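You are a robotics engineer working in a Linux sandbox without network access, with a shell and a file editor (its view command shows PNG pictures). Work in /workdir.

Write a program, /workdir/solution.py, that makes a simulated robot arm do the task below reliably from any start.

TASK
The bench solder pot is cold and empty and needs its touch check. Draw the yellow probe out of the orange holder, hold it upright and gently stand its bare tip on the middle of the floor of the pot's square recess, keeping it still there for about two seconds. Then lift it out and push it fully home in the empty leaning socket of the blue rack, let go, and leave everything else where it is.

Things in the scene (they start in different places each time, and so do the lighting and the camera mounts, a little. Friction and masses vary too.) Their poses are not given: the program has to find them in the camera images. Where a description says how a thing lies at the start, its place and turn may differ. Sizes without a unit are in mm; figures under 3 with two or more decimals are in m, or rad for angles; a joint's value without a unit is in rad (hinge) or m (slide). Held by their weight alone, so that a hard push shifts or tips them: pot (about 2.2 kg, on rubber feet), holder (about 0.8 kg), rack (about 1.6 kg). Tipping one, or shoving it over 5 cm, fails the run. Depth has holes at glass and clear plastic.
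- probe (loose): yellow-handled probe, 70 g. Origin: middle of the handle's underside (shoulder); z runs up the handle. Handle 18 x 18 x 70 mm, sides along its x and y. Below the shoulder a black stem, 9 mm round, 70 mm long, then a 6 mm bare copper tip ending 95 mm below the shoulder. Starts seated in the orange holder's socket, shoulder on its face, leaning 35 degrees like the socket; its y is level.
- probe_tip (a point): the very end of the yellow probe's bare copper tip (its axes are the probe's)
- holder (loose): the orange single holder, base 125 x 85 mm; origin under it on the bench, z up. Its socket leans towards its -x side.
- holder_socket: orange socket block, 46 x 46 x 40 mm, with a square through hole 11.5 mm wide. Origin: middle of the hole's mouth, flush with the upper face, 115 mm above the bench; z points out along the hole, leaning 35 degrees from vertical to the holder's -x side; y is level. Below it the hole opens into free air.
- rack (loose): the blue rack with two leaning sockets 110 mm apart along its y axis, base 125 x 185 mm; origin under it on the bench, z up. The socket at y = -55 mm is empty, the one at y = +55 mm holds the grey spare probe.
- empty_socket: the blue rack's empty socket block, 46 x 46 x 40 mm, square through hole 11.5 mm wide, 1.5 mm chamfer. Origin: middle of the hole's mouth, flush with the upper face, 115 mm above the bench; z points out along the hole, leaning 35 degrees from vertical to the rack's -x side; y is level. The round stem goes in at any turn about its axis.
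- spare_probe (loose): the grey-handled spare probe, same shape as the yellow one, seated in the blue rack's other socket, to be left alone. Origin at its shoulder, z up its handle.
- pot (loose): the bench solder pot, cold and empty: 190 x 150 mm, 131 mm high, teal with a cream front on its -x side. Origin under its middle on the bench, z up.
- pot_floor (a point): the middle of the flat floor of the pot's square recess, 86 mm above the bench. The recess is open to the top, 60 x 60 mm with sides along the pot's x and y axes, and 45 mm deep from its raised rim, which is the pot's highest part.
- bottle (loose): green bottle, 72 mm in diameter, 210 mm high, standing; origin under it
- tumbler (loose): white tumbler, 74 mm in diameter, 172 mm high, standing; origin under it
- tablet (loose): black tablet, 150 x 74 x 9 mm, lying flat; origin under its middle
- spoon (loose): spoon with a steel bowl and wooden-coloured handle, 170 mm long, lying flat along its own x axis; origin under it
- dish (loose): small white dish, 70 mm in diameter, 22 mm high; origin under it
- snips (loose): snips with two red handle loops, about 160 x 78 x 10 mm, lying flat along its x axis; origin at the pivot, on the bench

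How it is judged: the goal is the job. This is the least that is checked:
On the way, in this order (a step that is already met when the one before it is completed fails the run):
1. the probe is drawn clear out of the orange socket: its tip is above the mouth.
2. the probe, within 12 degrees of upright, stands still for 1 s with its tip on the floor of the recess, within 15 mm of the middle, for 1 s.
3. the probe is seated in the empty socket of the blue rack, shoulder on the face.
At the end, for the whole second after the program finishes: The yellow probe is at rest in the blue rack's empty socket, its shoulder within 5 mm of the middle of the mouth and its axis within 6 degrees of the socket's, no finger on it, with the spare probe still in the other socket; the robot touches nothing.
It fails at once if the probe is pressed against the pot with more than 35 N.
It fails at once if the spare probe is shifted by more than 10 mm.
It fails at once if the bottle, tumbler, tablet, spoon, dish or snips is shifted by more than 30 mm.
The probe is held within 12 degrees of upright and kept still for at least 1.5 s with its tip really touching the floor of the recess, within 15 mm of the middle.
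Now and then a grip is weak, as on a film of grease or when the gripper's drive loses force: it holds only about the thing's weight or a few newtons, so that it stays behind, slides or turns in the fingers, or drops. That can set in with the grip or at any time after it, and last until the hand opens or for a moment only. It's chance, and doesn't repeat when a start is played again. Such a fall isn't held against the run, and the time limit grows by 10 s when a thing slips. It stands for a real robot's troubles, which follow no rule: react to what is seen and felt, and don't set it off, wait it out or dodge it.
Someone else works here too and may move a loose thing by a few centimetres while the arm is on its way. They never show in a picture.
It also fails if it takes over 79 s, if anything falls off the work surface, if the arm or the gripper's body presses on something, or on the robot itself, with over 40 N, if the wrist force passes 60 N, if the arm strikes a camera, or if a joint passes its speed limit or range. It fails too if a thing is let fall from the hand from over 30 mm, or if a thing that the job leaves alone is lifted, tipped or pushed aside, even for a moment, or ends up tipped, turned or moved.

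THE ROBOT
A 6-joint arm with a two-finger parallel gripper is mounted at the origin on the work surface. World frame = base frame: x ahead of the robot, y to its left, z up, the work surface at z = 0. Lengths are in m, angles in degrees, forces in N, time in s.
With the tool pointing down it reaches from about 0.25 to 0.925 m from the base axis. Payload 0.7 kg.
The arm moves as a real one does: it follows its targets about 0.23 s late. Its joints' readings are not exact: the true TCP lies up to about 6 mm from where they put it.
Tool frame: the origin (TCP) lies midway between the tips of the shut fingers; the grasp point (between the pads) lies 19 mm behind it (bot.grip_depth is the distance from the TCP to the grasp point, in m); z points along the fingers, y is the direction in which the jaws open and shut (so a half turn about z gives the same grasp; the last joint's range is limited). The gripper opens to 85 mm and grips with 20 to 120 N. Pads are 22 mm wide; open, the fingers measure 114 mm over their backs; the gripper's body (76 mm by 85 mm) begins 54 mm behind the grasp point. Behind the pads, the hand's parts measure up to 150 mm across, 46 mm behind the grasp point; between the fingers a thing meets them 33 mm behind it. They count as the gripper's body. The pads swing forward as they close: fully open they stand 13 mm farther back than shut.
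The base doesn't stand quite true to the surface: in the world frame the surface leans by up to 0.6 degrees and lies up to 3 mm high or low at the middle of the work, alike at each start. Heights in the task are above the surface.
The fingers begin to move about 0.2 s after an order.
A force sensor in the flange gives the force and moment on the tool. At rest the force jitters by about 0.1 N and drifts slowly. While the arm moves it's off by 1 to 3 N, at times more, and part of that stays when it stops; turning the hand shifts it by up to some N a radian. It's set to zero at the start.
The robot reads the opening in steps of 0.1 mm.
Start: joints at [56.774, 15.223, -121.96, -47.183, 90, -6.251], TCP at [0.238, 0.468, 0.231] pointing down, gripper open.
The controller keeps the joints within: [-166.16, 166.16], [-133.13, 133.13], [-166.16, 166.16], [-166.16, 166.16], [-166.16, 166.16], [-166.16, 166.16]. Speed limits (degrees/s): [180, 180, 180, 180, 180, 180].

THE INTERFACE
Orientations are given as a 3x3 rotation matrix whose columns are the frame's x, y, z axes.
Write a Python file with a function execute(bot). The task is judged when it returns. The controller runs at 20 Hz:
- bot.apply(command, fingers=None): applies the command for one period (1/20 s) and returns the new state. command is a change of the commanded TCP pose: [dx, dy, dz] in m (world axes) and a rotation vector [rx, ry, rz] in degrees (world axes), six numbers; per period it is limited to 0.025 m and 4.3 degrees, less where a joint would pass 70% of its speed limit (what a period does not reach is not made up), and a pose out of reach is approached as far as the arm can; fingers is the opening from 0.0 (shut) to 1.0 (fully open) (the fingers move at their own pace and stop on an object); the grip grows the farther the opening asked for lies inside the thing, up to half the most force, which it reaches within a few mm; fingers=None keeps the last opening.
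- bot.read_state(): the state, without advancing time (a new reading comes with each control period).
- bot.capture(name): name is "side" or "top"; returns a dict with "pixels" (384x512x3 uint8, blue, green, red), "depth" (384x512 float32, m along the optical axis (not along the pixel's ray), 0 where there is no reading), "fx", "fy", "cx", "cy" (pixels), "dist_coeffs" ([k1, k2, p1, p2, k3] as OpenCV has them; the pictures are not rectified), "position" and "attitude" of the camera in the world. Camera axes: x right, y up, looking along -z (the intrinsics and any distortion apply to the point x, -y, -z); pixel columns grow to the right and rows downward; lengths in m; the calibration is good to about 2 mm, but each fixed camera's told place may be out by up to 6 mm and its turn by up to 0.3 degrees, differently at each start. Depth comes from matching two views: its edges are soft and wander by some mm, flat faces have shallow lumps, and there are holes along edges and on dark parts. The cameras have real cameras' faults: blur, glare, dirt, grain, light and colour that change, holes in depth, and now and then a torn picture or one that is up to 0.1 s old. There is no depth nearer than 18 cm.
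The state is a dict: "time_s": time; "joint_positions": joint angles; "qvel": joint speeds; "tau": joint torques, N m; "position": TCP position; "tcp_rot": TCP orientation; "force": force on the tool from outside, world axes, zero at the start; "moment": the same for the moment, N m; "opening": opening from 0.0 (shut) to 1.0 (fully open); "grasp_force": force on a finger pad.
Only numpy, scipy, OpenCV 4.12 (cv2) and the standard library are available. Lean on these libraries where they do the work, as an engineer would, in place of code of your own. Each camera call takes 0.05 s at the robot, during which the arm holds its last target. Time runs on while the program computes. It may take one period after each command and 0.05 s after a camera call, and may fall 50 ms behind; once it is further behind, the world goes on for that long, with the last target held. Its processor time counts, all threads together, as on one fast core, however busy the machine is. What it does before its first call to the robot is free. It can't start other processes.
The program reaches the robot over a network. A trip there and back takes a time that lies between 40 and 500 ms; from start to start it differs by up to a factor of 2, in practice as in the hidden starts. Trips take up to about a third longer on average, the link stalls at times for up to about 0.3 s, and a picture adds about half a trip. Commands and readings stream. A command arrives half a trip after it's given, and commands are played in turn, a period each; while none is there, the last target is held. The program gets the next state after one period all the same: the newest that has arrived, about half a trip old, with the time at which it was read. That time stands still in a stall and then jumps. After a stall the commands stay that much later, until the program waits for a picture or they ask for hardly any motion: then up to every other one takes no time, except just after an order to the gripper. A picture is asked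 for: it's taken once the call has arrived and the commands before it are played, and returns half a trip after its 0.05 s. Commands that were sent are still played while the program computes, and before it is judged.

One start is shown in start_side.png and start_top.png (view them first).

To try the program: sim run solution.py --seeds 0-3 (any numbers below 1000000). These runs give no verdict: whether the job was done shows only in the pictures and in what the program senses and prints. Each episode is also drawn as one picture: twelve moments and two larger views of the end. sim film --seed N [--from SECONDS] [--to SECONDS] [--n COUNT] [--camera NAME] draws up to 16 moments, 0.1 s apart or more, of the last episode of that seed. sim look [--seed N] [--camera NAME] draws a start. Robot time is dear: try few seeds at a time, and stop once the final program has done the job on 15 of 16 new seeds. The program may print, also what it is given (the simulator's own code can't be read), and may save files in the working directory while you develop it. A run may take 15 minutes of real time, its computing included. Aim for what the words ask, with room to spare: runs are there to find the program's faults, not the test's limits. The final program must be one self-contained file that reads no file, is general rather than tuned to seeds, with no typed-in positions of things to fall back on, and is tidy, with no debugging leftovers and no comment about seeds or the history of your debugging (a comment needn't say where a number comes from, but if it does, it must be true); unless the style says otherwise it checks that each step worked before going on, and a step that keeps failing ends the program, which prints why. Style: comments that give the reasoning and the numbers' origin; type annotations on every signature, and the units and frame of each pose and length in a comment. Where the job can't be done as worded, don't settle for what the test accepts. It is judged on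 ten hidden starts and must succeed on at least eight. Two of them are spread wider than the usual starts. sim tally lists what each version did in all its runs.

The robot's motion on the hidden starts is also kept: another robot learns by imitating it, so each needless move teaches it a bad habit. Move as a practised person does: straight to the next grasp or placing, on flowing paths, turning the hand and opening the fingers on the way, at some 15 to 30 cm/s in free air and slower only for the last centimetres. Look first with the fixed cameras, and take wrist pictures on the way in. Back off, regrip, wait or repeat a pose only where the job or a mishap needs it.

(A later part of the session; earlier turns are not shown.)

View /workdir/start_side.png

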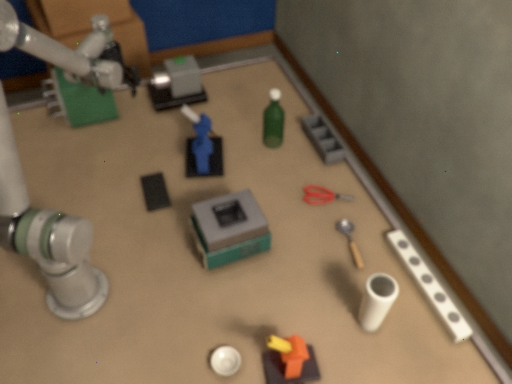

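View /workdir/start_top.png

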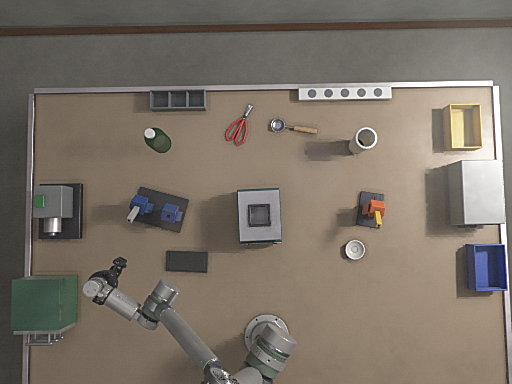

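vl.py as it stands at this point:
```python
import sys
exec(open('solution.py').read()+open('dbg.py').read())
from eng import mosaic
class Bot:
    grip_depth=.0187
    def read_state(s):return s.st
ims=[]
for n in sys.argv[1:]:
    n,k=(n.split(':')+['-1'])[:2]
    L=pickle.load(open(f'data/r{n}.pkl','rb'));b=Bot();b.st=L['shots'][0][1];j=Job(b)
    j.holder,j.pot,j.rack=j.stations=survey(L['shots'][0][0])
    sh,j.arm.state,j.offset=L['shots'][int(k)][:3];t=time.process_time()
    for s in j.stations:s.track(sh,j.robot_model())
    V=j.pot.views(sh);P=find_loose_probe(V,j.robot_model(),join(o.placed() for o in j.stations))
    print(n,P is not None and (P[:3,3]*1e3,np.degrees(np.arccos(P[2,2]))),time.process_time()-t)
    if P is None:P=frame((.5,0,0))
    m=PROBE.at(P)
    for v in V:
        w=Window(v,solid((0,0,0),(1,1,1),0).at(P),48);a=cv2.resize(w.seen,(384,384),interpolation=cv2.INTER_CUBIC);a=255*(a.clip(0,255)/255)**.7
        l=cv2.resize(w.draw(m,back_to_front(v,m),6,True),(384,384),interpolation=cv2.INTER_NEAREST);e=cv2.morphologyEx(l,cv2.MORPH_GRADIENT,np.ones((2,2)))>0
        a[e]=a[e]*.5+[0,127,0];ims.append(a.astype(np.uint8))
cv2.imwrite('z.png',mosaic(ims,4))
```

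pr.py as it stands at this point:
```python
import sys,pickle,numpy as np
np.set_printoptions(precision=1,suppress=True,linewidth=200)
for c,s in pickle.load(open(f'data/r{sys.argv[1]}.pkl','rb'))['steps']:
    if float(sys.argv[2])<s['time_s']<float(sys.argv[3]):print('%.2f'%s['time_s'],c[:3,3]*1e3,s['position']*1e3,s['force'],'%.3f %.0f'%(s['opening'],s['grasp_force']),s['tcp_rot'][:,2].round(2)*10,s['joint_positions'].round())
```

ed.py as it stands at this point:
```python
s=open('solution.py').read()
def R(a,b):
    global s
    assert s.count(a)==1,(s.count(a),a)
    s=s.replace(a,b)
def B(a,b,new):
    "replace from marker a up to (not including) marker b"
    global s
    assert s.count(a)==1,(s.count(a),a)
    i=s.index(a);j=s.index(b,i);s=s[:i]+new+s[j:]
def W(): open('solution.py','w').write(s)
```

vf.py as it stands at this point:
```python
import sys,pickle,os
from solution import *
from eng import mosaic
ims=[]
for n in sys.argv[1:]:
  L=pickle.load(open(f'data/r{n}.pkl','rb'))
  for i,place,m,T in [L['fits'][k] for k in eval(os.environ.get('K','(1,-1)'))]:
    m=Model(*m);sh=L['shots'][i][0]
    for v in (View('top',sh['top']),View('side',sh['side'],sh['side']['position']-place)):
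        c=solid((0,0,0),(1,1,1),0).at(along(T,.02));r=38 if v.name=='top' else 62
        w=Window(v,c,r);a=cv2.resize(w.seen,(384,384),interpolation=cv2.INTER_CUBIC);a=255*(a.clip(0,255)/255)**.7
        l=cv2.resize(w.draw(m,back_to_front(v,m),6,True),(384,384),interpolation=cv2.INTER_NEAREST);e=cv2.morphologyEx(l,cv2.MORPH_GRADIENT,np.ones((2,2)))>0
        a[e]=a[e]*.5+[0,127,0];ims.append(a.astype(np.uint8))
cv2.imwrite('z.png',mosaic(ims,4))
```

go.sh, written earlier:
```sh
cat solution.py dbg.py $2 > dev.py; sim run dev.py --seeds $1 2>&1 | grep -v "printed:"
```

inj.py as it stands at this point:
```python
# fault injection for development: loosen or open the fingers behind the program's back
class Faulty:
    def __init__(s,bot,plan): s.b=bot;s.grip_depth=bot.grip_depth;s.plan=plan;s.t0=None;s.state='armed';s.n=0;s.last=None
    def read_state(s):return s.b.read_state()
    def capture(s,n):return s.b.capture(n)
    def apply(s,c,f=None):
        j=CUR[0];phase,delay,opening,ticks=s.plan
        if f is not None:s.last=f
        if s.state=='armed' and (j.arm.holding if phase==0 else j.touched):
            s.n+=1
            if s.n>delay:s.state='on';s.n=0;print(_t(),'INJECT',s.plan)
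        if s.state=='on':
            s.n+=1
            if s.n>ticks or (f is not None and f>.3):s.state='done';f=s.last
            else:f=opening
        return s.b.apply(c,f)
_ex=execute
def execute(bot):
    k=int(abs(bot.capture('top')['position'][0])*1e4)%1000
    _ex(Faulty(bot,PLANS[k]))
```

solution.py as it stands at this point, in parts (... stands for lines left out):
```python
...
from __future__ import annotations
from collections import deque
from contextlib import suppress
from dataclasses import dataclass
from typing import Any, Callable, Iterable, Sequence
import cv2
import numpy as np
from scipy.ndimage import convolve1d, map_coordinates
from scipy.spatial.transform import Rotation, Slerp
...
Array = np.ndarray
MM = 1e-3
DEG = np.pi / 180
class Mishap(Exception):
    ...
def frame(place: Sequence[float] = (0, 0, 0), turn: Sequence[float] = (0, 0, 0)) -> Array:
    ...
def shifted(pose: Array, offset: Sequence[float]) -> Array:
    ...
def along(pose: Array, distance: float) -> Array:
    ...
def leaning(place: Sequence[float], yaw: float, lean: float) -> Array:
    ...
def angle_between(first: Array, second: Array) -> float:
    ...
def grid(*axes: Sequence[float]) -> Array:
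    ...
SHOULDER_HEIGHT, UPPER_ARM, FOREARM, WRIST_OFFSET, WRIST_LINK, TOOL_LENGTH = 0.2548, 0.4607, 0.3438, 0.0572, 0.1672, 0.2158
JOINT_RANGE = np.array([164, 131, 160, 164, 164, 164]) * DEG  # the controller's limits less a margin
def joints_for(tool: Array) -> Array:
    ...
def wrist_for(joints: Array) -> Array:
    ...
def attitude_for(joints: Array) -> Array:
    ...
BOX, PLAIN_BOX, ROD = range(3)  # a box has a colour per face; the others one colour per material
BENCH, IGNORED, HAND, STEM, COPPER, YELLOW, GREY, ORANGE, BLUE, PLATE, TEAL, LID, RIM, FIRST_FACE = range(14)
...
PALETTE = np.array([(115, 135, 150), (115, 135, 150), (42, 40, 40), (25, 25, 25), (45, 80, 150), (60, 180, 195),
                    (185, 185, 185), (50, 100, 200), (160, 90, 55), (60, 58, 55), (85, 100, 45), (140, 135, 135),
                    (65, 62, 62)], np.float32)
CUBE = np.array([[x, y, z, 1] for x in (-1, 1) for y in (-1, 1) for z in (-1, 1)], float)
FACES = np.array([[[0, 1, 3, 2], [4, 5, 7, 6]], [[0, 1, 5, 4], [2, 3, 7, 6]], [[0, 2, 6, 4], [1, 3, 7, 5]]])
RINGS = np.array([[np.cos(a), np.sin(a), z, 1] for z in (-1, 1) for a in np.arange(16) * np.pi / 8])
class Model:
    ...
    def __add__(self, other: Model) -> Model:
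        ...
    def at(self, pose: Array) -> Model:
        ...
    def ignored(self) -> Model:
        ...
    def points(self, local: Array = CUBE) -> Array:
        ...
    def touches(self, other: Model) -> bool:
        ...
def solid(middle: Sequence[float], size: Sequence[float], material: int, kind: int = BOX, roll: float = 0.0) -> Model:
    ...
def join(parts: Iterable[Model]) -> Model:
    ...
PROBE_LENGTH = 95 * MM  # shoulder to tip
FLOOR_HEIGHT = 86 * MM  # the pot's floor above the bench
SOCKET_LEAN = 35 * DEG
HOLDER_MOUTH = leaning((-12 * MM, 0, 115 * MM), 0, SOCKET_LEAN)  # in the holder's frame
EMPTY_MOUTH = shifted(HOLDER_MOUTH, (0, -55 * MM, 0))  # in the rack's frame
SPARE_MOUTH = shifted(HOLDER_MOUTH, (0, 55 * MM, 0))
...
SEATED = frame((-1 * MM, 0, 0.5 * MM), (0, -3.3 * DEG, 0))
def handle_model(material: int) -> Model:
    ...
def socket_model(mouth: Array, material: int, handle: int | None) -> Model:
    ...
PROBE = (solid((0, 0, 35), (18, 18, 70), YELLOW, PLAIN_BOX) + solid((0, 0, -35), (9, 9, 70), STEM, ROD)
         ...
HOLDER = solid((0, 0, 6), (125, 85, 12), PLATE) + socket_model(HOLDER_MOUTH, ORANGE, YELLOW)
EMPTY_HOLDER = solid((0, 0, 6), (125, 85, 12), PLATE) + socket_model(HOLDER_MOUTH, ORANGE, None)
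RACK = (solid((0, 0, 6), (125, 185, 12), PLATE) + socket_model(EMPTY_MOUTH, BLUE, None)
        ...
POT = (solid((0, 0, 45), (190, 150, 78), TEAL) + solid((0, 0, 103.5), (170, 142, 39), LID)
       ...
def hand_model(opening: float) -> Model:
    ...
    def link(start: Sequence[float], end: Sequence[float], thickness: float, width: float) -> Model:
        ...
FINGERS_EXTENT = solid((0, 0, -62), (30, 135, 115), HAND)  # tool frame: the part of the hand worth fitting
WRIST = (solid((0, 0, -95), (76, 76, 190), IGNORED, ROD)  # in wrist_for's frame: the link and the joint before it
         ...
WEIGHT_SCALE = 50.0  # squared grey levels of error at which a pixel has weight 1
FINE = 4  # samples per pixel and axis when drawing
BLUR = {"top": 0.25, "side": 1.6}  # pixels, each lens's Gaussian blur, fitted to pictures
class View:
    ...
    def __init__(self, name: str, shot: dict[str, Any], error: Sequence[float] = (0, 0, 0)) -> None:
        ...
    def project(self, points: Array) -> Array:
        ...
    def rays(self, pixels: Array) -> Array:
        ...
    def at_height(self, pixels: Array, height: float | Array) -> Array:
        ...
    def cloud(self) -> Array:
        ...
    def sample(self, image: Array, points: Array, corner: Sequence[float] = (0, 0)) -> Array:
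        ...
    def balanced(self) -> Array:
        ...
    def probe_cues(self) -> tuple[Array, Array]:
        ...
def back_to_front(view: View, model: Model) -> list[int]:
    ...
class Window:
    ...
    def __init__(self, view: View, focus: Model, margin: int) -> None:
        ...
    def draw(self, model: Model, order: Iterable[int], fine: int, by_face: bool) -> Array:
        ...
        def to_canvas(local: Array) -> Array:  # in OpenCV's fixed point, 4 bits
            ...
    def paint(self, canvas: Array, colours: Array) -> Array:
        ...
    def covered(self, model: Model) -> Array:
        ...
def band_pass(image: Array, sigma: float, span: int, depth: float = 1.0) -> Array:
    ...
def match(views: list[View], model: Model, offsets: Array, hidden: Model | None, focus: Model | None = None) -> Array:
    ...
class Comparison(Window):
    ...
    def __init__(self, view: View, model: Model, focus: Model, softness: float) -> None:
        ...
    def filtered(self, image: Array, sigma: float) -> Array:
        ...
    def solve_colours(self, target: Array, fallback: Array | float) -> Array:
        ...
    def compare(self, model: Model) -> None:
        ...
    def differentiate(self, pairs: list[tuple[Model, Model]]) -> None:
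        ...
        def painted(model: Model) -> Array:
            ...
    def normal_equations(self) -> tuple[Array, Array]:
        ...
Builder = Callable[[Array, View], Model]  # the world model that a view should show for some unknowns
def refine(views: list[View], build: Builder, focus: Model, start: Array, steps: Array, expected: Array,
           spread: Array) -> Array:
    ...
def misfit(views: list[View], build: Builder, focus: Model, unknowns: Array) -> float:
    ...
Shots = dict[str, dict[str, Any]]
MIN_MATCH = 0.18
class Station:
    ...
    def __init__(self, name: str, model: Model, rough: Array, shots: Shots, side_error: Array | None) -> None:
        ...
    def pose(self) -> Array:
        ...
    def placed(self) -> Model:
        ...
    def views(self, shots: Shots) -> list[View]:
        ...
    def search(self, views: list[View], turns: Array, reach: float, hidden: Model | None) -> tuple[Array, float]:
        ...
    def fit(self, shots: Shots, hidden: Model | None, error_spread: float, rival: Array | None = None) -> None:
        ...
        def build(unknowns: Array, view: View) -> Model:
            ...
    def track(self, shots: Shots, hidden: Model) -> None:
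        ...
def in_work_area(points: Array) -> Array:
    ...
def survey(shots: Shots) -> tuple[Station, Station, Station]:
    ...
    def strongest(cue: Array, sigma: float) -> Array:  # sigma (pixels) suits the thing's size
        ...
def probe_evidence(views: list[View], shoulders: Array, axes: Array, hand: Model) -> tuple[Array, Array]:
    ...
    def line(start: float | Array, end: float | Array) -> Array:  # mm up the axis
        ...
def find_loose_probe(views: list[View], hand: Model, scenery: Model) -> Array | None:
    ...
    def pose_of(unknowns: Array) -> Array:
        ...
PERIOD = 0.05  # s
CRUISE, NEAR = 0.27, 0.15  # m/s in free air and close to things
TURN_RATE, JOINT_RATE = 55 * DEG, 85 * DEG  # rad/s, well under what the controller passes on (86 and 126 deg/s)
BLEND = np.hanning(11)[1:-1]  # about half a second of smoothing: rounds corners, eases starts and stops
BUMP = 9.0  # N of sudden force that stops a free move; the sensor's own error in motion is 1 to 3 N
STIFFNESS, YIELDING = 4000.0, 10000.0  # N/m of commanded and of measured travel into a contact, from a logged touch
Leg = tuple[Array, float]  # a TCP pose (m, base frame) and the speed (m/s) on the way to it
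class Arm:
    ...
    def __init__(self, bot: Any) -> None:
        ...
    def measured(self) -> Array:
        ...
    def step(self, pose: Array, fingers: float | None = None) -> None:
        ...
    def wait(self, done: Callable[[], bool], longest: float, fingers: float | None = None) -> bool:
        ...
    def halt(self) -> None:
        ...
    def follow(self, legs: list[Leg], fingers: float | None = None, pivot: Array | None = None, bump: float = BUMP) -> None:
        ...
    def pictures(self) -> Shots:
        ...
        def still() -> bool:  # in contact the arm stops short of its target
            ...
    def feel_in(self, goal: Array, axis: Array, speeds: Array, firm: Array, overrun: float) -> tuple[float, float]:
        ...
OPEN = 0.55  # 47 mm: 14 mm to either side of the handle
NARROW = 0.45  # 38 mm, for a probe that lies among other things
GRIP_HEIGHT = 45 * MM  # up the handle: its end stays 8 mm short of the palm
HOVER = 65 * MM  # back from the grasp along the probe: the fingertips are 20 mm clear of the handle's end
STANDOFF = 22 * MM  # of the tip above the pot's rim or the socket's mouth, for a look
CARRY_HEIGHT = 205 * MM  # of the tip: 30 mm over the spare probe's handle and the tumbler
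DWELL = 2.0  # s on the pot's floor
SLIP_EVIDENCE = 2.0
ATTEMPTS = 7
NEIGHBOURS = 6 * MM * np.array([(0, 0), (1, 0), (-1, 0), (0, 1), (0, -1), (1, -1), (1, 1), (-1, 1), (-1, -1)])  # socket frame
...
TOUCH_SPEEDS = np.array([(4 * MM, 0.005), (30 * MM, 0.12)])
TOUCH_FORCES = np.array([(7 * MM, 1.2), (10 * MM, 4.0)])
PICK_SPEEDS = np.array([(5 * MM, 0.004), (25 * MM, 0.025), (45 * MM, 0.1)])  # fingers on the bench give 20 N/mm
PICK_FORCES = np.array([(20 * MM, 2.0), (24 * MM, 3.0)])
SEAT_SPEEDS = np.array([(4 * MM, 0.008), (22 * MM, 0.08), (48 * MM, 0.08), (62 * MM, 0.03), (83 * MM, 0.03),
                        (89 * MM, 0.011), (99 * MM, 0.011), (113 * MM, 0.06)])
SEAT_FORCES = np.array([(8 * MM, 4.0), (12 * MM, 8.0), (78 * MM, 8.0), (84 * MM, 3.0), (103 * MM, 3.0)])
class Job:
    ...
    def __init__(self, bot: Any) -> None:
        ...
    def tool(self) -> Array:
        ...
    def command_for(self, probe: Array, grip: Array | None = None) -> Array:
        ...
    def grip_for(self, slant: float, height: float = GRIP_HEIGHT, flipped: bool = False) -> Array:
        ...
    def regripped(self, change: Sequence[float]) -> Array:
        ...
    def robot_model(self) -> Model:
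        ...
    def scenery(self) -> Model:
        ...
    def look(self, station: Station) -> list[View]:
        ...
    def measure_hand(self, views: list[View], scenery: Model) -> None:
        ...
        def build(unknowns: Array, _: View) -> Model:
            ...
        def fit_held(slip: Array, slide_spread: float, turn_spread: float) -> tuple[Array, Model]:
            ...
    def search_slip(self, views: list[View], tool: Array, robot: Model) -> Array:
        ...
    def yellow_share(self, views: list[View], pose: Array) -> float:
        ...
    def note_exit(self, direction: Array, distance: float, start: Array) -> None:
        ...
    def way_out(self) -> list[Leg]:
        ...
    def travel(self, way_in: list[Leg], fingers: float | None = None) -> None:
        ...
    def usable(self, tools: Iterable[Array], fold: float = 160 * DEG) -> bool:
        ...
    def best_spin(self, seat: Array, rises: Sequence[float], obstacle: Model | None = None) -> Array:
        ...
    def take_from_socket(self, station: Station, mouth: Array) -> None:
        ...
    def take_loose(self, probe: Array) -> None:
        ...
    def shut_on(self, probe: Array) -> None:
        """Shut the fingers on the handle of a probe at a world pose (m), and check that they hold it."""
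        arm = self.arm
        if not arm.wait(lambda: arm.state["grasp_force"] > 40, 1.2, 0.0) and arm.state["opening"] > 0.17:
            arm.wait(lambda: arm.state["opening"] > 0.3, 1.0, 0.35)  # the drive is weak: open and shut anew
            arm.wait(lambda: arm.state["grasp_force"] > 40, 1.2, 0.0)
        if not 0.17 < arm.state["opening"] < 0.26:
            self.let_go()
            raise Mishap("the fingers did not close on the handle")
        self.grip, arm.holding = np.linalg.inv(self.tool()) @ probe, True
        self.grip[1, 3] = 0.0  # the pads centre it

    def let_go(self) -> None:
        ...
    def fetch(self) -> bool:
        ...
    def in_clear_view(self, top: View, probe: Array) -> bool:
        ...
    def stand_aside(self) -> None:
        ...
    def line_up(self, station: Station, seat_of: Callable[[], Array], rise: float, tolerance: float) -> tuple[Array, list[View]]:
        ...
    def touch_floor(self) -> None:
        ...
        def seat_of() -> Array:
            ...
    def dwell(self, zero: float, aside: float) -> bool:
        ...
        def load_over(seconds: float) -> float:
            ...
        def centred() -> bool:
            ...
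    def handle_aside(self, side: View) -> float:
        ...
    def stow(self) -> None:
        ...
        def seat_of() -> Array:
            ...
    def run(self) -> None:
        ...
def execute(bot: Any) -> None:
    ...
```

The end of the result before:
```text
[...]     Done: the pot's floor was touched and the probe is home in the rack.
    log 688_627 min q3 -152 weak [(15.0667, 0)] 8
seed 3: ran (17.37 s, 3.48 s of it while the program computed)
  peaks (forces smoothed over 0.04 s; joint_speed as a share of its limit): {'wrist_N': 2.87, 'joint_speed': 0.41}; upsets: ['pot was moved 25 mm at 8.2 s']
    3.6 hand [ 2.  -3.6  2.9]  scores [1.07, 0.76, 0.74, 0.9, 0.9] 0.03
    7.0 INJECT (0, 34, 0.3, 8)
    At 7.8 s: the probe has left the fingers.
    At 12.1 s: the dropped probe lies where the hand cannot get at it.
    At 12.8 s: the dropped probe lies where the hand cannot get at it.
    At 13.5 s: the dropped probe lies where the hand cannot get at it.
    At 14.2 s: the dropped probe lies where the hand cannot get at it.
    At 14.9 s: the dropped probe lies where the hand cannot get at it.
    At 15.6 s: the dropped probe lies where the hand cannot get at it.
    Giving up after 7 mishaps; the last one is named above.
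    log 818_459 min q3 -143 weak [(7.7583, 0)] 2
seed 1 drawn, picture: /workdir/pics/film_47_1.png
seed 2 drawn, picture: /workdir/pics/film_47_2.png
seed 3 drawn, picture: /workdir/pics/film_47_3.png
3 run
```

```bash
cd /workdir; OMP_NUM_THREADS=1 python3 vl.py 818_459 | grep -v fit; python3 pr.py 573_457 19.3 20.7
```

View /workdir/pics/film_47_3.png

```text
818_459 (array([388.7,  -6.7,  11.3]), np.float64(86.39471638753545)) 0.569822051
19.31 [367.6 328.4  11.5] [367.6 328.9  13.2] [-8.3  4.7 -1.5] 0.450 0 [ 2.9 -4.9 -8.2] [  49.   47. -128.  -73.   57.  112.]
19.37 [367.6 328.4  11.3] [367.6 328.9  12.9] [-8.5  4.7 -1.7] 0.450 0 [ 2.9 -4.9 -8.2] [  49.   47. -128.  -73.   57.  112.]
19.42 [367.6 328.4  11.1] [367.6 328.9  12.8] [-8.4  4.8 -1.8] 0.450 0 [ 2.9 -4.9 -8.2] [  49.   47. -128.  -73.   57.  112.]
19.46 [367.6 328.4  10.9] [367.6 328.9  12.6] [-8.3  4.8 -1.6] 0.450 0 [ 2.9 -4.9 -8.2] [  49.   47. -128.  -73.   57.  112.]
19.52 [367.6 328.4  10.7] [367.6 328.9  12.4] [-8.5  4.7 -1.6] 0.450 0 [ 3.  -4.9 -8.2] [  49.   47. -128.  -73.   57.  112.]
19.56 [367.6 328.4  10.7] [367.6 328.9  12.2] [-8.6  4.7 -1.7] 0.450 0 [ 3.  -4.9 -8.2] [  49.   47. -128.  -73.   57.  112.]
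19.61 [367.6 328.4  10.7] [367.6 328.9  12. ] [-8.7  4.8 -1.6] 0.450 0 [ 2.9 -4.9 -8.2] [  49.   47. -128.  -73.   57.  112.]
19.66 [367.6 328.4  10.7] [367.6 328.9  11.8] [-8.9  4.8 -1.5] 0.450 0 [ 2.9 -4.9 -8.2] [  49.   47. -128.  -73.   57.  112.]
19.72 [367.6 328.4  10.7] [367.7 328.8  11.6] [-9.1  5.  -1.5] 0.450 0 [ 2.9 -4.9 -8.2] [  49.   47. -128.  -74.   57.  112.]
19.75 [367.6 328.4  10.7] [367.7 328.8  11.5] [-8.9  4.7 -1.7] 0.450 0 [ 2.9 -4.9 -8.2] [  49.   47. -128.  -74.   57.  112.]
19.82 [367.6 328.4  10.7] [368.  328.7  11.4] [-7.2  5.7 -0. ] 0.408 1 [ 3.  -4.9 -8.2] [  49.   47. -128.  -74.   57.  112.]
19.87 [367.6 328.4  10.7] [368.7 329.2  11.9] [-7.1  5.5  1.5] 0.323 2 [ 3.  -4.9 -8.2] [  49.   47. -128.  -74.   57.  112.]
19.92 [367.6 328.4  10.7] [369.2 329.5  12.2] [-5.9  5.6  4.5] 0.236 3 [ 3.  -4.9 -8.2] [  49.   47. -128.  -74.   57.  112.]
19.97 [367.6 328.4  10.7] [369.4 329.6  12.3] [-11.2   5.4  12.3] 0.194 65 [ 3.  -4.9 -8.2] [  49.   47. -128.  -74.   57.  112.]
20.01 [367.6 328.4  10.8] [369.4 329.6  12.3] [-10.5   4.8  10.4] 0.194 65 [ 3.  -4.9 -8.2] [  49.   47. -128.  -74.   57.  112.]
20.06 [367.6 328.4  11.5] [369.4 329.6  12.3] [-10.8   4.9  10.9] 0.194 65 [ 3.  -4.9 -8.2] [  49.   47. -128.  -74.   57.  112.]
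20.12 [367.6 328.4  13.1] [369.4 329.6  12.3] [-10.7   4.8  10.8] 0.194 65 [ 3.  -4.9 -8.2] [  49.   47. -128.  -74.   57.  112.]
20.16 [367.6 328.4  16.1] [369.4 329.6  12.3] [-10.7   4.9  10.7] 0.194 65 [ 3.  -4.9 -8.2] [  49.   47. -128.  -74.   57.  112.]
20.21 [367.6 328.4  20.6] [369.4 329.6  12.3] [-10.7   4.7  10.7] 0.194 65 [ 3.  -4.9 -8.2] [  49.   47. -128.  -74.   57.  112.]
20.26 [367.6 328.4  26.5] [369.4 329.6  12.3] [-10.8   4.7  10.8] 0.194 65 [ 3.  -4.9 -8.2] [  49.   47. -128.  -74.   57.  112.]
20.31 [367.6 328.4  33.3] [369.4 329.6  12.3] [-9.8  4.6  8.3] 0.194 64 [ 3.  -4.9 -8.2] [  49.   47. -128.  -74.   57.  112.]
20.36 [367.6 328.4  40.7] [369.1 329.3  12.6] [-7.6  6.  -0.8] 0.194 60 [ 3.  -4.9 -8.2] [  49.   47. -128.  -74.   57.  112.]
20.41 [369.1 329.3  26.7] [368.2 328.7  13.6] [-8.9  5.2 -4. ] 0.194 60 [ 2.9 -4.9 -8.2] [  49.   47. -128.  -73.   57.  112.]
20.46 [368.2 328.7  13.6] [368.1 328.6  16.7] [-8.3  4.9 -4.3] 0.194 60 [ 2.9 -5.  -8.2] [  49.   47. -128.  -72.   57.  112.]
20.51 [368.1 328.6  16.7] [368.5 329.   21.7] [-8.5  5.3 -3. ] 0.194 60 [ 2.9 -5.  -8.2] [  49.   46. -128.  -72.   57.  112.]
20.56 [368.1 328.6  16.8] [369.3 329.9  26.9] [-8.8  4.9 -1.6] 0.194 60 [ 3.  -4.9 -8.2] [  49.   45. -128.  -71.   57.  112.]
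20.62 [368.1 328.6  17.5] [369.6 330.3  28.3] [-9.5  4.1 -3.6] 0.194 60 [ 3.  -4.9 -8.2] [  49.   45. -128.  -71.   57.  112.]
20.66 [368.1 328.6  19.1] [369.7 330.4  27.3] [-9.1  4.  -2.6] 0.194 60 [ 3.  -4.9 -8.2] [  49.   45. -128.  -71.   57.  112.]
```

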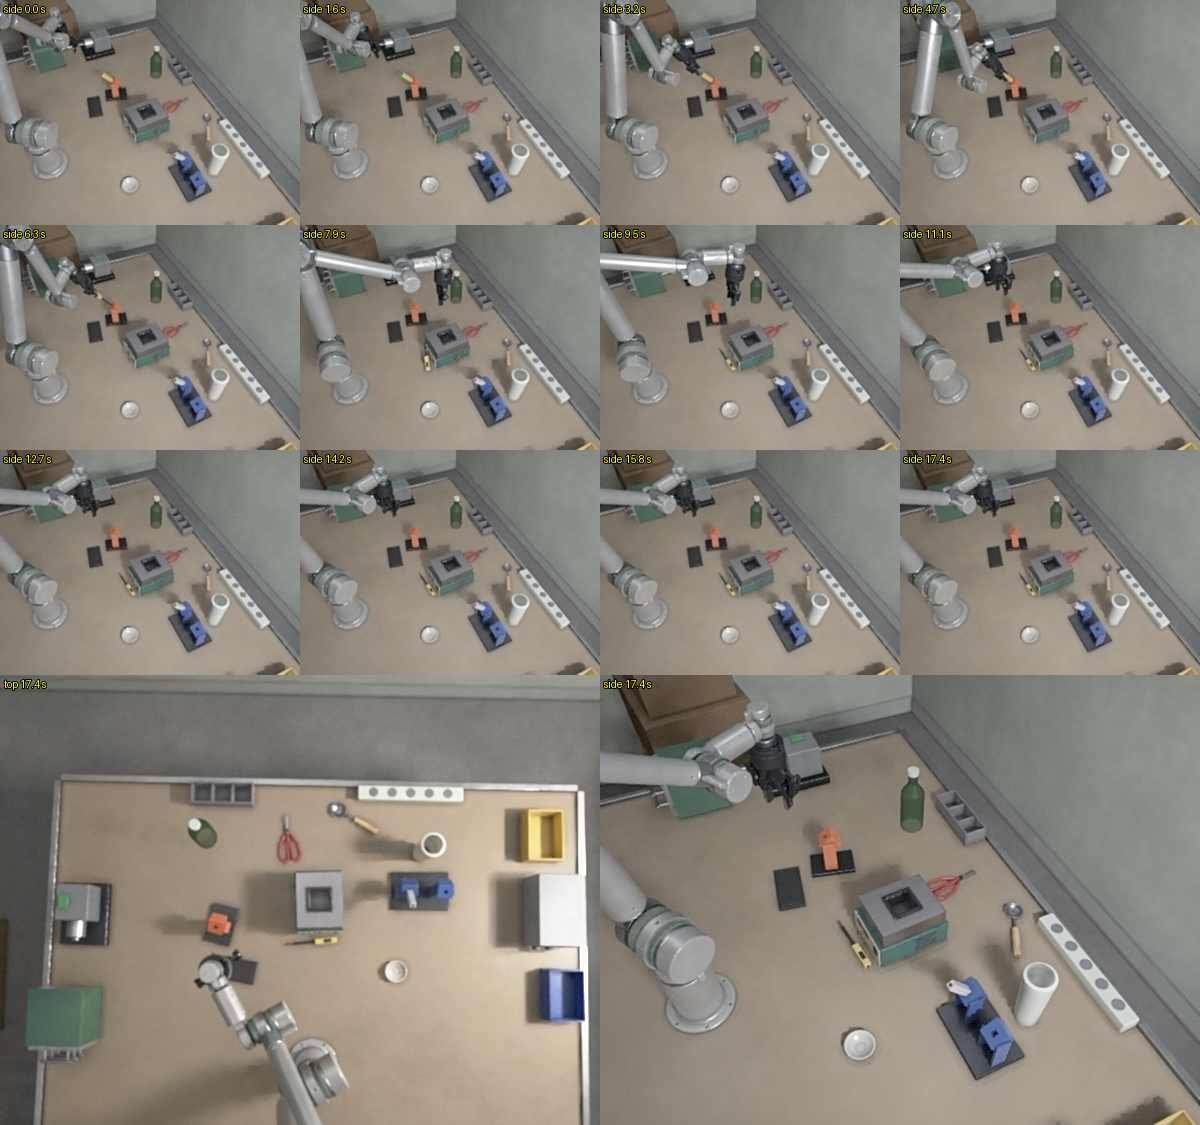

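```bash
cd /workdir; python3 - <<'E'
from ed import *
R("        self.grip, arm.holding = np.linalg.inv(self.tool()) @ probe, True\n","        self.grip = np.linalg.inv(self.tool()) @ probe\n        arm.holding = arm.pressing = True\n")
W()
s=open('inj.py').read()
s=s.replace("            else:f=opening","""            elif opening<.5:f=opening
            else:
                g=s.b.read_state()['grasp_force']
                if s.n==1:s.f=.2085
                elif s.n>10 and s.n%5==0 and g>opening:s.f+=min(.0004,(g-opening)*.00015)
                if s.n%40==20:print('      gf %.2f %.4f'%(g,s.f))
                f=s.f""")
open('inj.py','w').write(s)
E
cat inj.py > i2.py; echo "PLANS={584:(0,25,.6,2000),673:(0,25,2,2000),944:(1,0,.6,2000)}" >> i2.py; bash go.sh 4-6 i2.py | grep -vE "coarse|fit "
```

```text
seed 4: ran (11.33 s, 0.78 s of it while the program computed)
  peaks (forces smoothed over 0.04 s; joint_speed as a share of its limit): {'wrist_N': 4.36, 'joint_speed': 0.26}
    3.6 hand [-0.9 -0.5  0.9]  scores [0.92, 0.8, 0.72, 0.9, 0.9] 0.04
    6.7 INJECT (0, 25, 0.6, 2000)
          gf 11.56 0.2093
       slip [ 9.   0.   2.9 81. ]
       gain 5.889633 [14.5  0.1  7.3 82.7]
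    9.7 hand [-3.5 -2.3  1.7] ('grip -92.6', array([ 8.5,  0.1, 59.9])) scores [0.32, 0.32] 0.29
    At 9.7 s: the arm cannot get there with this grip.
    At 9.7 s: the arm cannot get there with this grip.
    At 9.7 s: the arm cannot get there with this grip.
    At 9.7 s: the arm cannot get there with this grip.
    At 9.7 s: the arm cannot get there with this grip.
    At 9.7 s: the arm cannot get there with this grip.
    At 9.7 s: the arm cannot get there with this grip.
    Giving up after 7 mishaps; the last one is named above.
    log 584_326 min q3 -122 weak [] 0
seed 5: ran (35.29 s, 4.94 s of it while the program computed)
  peaks (forces smoothed over 0.04 s; joint_speed as a share of its limit): {'wrist_N': 3.09, 'joint_speed': 0.43}
    3.6 hand [-0.4  0.6  3.7]  scores [0.75, 0.81, 0.72, 0.99, 0.99] 0.04
    6.5 INJECT (0, 25, 2, 2000)
          gf 15.11 0.2093
       slip [-8.4  0.   3.2  6. ]
       gain -0.072387695 [-2.7  0.1  2.5  1.3]
    9.1 hand [-0.4 -1.2  2.5] ('grip -14.8', array([ 1.6,  0.1, 46.8])) scores [0.58, 0.58] 0.26
       aside -1.9 0.01
          gf 5.11 0.2125
          gf 0.01 0.2133
    12.3 feel left -2.3 lateral [-0.  0.  0.]
       aside nan 0.01
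          gf 0.00 0.2133
       aside nan 0.01
          gf 0.00 0.2133
          gf 0.00 0.2133
    At 19.9 s: the probe cannot be seen in the hand.
    At 22.1 s: the probe cannot be seen in the hand.
          gf 0.00 0.2133
    At 24.5 s: the probe cannot be seen in the hand.
          gf 0.00 0.2133
    At 26.8 s: the probe cannot be seen in the hand.
    At 29.1 s: the probe cannot be seen in the hand.
          gf 0.00 0.2133
    At 31.4 s: the probe cannot be seen in the hand.
    At 33.6 s: the probe cannot be seen in the hand.
    Giving up after 7 mishaps; the last one is named above.
    log 673_575 min q3 -148 weak [] 0
seed 6: ran (35.98 s, 4.19 s of it while the program computed)
  peaks (forces smoothed over 0.04 s; joint_speed as a share of its limit): {'wrist_N': 7.59, 'joint_speed': 0.46}
    5.0 hand [-2.1 -3.8  2.7]  scores [1.06, 0.81, 0.59, 0.84, 0.84] 0.04
    10.3 hand [-0.8 -3.7  2.5] ('grip -9.8', array([ 0.8,  0. , 46. ])) scores [0.61, 0.61] 0.15
       aside 3.5 0.01
    13.5 feel left -1.7 lateral [0.3 0.2 0. ]
       aside 2.4 0.01
       aside 2.2 0.01
    15.7 INJECT (1, 0, 0.6, 2000)
          gf 11.27 0.2093
    At 19.6 s: the probe cannot be seen in the hand.
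          gf 0.00 0.2110
    At 22.2 s: the probe cannot be seen in the hand.
          gf 0.00 0.2110
    At 24.5 s: the probe cannot be seen in the hand.
    At 27.1 s: the probe cannot be seen in the hand.
          gf 0.00 0.2110
    At 29.5 s: the probe cannot be seen in the hand.
          gf 0.00 0.2110
    At 32.0 s: the probe cannot be seen in the hand.
    At 34.3 s: the probe cannot be seen in the hand.
    Giving up after 7 mishaps; the last one is named above.
    log 944_315 min q3 -151 weak [] 0
seed 4 drawn, picture: /workdir/pics/film_50_4.png
seed 5 drawn, picture: /workdir/pics/film_50_5.png
seed 6 drawn, picture: /workdir/pics/film_50_6.png
3 run
```

```bash
cd /workdir; sim film --seed 4 --from 6.5 --to 10 --n 8 --camera side;  sim film --seed 5 --from 10 --to 17 --n 8 --camera side; python3 pr.py 944_315 15.6 17.5 | cut -c1-90; K="(1,)" python3 vf.py 584_326
```

```text
picture: /workdir/pics/part_2_4.png
picture: /workdir/pics/part_3_5.png
15.65 [494.8  73.2 203. ] [495.9  73.6 203.8] [ 0.2 -3.9  7.1] 0.202 60 [-1.7 -0.1 -9.9] [
15.70 [494.8  73.2 203.1] [495.9  73.6 203.8] [ 0.2 -3.6  7.1] 0.202 60 [-1.7 -0.1 -9.9] [
15.76 [494.8  73.2 203.8] [495.8  73.6 203.8] [ 0.2 -3.8  6.9] 0.202 60 [-1.7 -0.1 -9.9] [
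15.80 [494.8  73.2 205.4] [495.8  73.6 203.8] [ 0.5 -3.8  7.1] 0.202 60 [-1.7 -0.1 -9.9] [
15.85 [494.8  73.2 208.4] [495.9  73.6 203.8] [ 0.4 -3.7  7.2] 0.202 60 [-1.7 -0.1 -9.9] [
15.90 [494.8  73.2 212.9] [495.9  73.6 203.8] [ 0.3 -3.8  6.9] 0.202 60 [-1.7 -0.1 -9.9] [
15.96 [494.8  73.2 218.8] [495.9  73.6 203.8] [ 3.7 -3.9  3.9] 0.208 19 [-1.7 -0.1 -9.9] [
16.00 [494.8  73.2 225.6] [495.9  73.6 203.8] [ 3.  -3.9  5. ] 0.210 12 [-1.7 -0.1 -9.9] [
16.05 [494.8  73.2 233. ] [495.3  73.7 203.7] [ 3.  -2.5  7.3] 0.210 12 [-1.7 -0.1 -9.9] [
16.10 [494.8  73.2 240.5] [493.9  73.6 203.9] [ 2.2 -2.7  0.9] 0.210 12 [-1.7 -0.1 -9.8] [
16.15 [494.8  73.2 248. ] [492.   73.5 205.1] [ 1.1 -3.5 -2.5] 0.210 11 [-1.8 -0.1 -9.8] [
16.20 [494.8  73.2 255.5] [491.5  73.5 208.9] [ 1.8 -4.2 -2.9] 0.210 11 [-1.8 -0.1 -9.8] [
16.25 [494.7  73.6 263.2] [492.3  73.5 214.9] [ 2.2 -3.6 -2.1] 0.210 11 [-1.8 -0.1 -9.8] [
16.30 [494.3  74.6 271.1] [492.9  73.5 221.5] [ 1.8 -4.2 -2. ] 0.210 11 [-1.8 -0.1 -9.8] [
16.35 [493.6  77.  279.5] [493.1  73.5 228.2] [ 1.8 -3.2 -1.9] 0.210 11 [-1.8 -0.1 -9.8] [
16.40 [492.2  80.9 288.5] [493.2  73.5 235.2] [ 2.6 -3.7 -1.9] 0.210 11 [-1.8 -0.1 -9.8] [
16.45 [490.3  86.6 297.6] [493.3  73.5 242.3] [ 2.4 -3.5 -1.5] 0.210 11 [-1.8 -0.1 -9.8] [
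16.49 [487.7  94.1 306.3] [493.4  73.5 248.5] [ 2.6 -3.  -2.3] 0.210 11 [-1.8 -0.1 -9.8] [
16.55 [484.4 103.2 313.6] [493.4  73.7 257.4] [ 2.8 -3.7 -1.8] 0.210 11 [-1.7 -0.1 -9.8] [
16.60 [480.7 113.8 318.9] [493.1  74.9 265.4] [ 3.  -4.5 -2.3] 0.210 11 [-1.7 -0.1 -9.9] [
16.65 [476.6 125.3 322. ] [492.4  77.4 273.8] [ 3.2 -5.1 -1.8] 0.210 10 [-1.6 -0.1 -9.9] [
16.70 [472.1 137.5 323.1] [491.3  81.4 282.6] [ 3.1 -4.7 -1.8] 0.210 9 [-1.5 -0.2 -9.9] [ 
16.74 [467.5 150.1 322.7] [490.1  86.  289.9] [ 3.1 -4.7 -1.8] 0.210 9 [-1.3 -0.2 -9.9] [ 
16.79 [462.9 162.8 321.6] [488.4  92.9 298.6] [ 2.8 -4.3 -1.6] 0.210 9 [-1.1 -0.2 -9.9] [ 
16.85 [458.3 175.2 320.2] [486.7 102.8 308. ] [ 3.7 -3.1  0.8] 0.210 9 [ -0.8  -0.2 -10. ]
16.90 [453.9 187.2 318.7] [483.9 112.6 313.5] [ 3.1 -3.4  0.8] 0.210 9 [ -0.5  -0.3 -10. ]
16.95 [449.7 198.9 317. ] [480.3 123.4 316.9] [ 2.7 -4.2  0.6] 0.210 7 [ -0.2  -0.3 -10. ]
17.00 [445.7 210.  314.9] [476.3 134.9 318.7] [ 2.3 -4.4 -1. ] 0.210 7 [  0.1  -0.3 -10. ]
17.05 [442.  220.4 312.2] [472.2 146.8 319.4] [ 2.3 -4.1 -0.3] 0.210 7 [  0.5  -0.3 -10. ]
17.05 [438.7 229.7 308.4] [472.2 146.8 319.4] [ 2.3 -4.1 -0.3] 0.210 7 [  0.5  -0.3 -10. ]
17.05 [435.9 237.8 303.2] [472.2 146.8 319.4] [ 2.3 -4.1 -0.3] 0.210 7 [  0.5  -0.3 -10. ]
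17.05 [433.6 244.7 296.4] [472.2 146.8 319.4] [ 2.3 -4.1 -0.3] 0.210 7 [  0.5  -0.3 -10. ]
17.24 [431.8 250.5 288.4] [456.  192.1 316.8] [ 2.4 -2.2  0. ] 0.210 5 [ 1.9 -0.  -9.8] [ 
17.30 [430.4 255.3 279.5] [451.2 202.6 316.3] [ 1.2 -1.7  0.1] 0.210 5 [ 2.2  0.1 -9.8] [ 
17.35 [429.8 259.5 270.6] [448.2 208.8 315.9] [ 2.  -2.4 -0.2] 0.210 5 [ 2.4  0.1 -9.7] [ 
17.40 [430.1 263.  262.1] [446.4 214.3 315.6] [ 2.5 -2.4  0.7] 0.210 5 [ 2.6  0.2 -9.7] [ 
17.44 [431.5 265.7 254.2] [445.  219.2 314.7] [ 2.5 -3.1  1. ] 0.210 5 [ 2.8  0.3 -9.6] [
```

View /workdir/pics/part_2_4.png

View /workdir/pics/part_3_5.png

View /workdir/z.png

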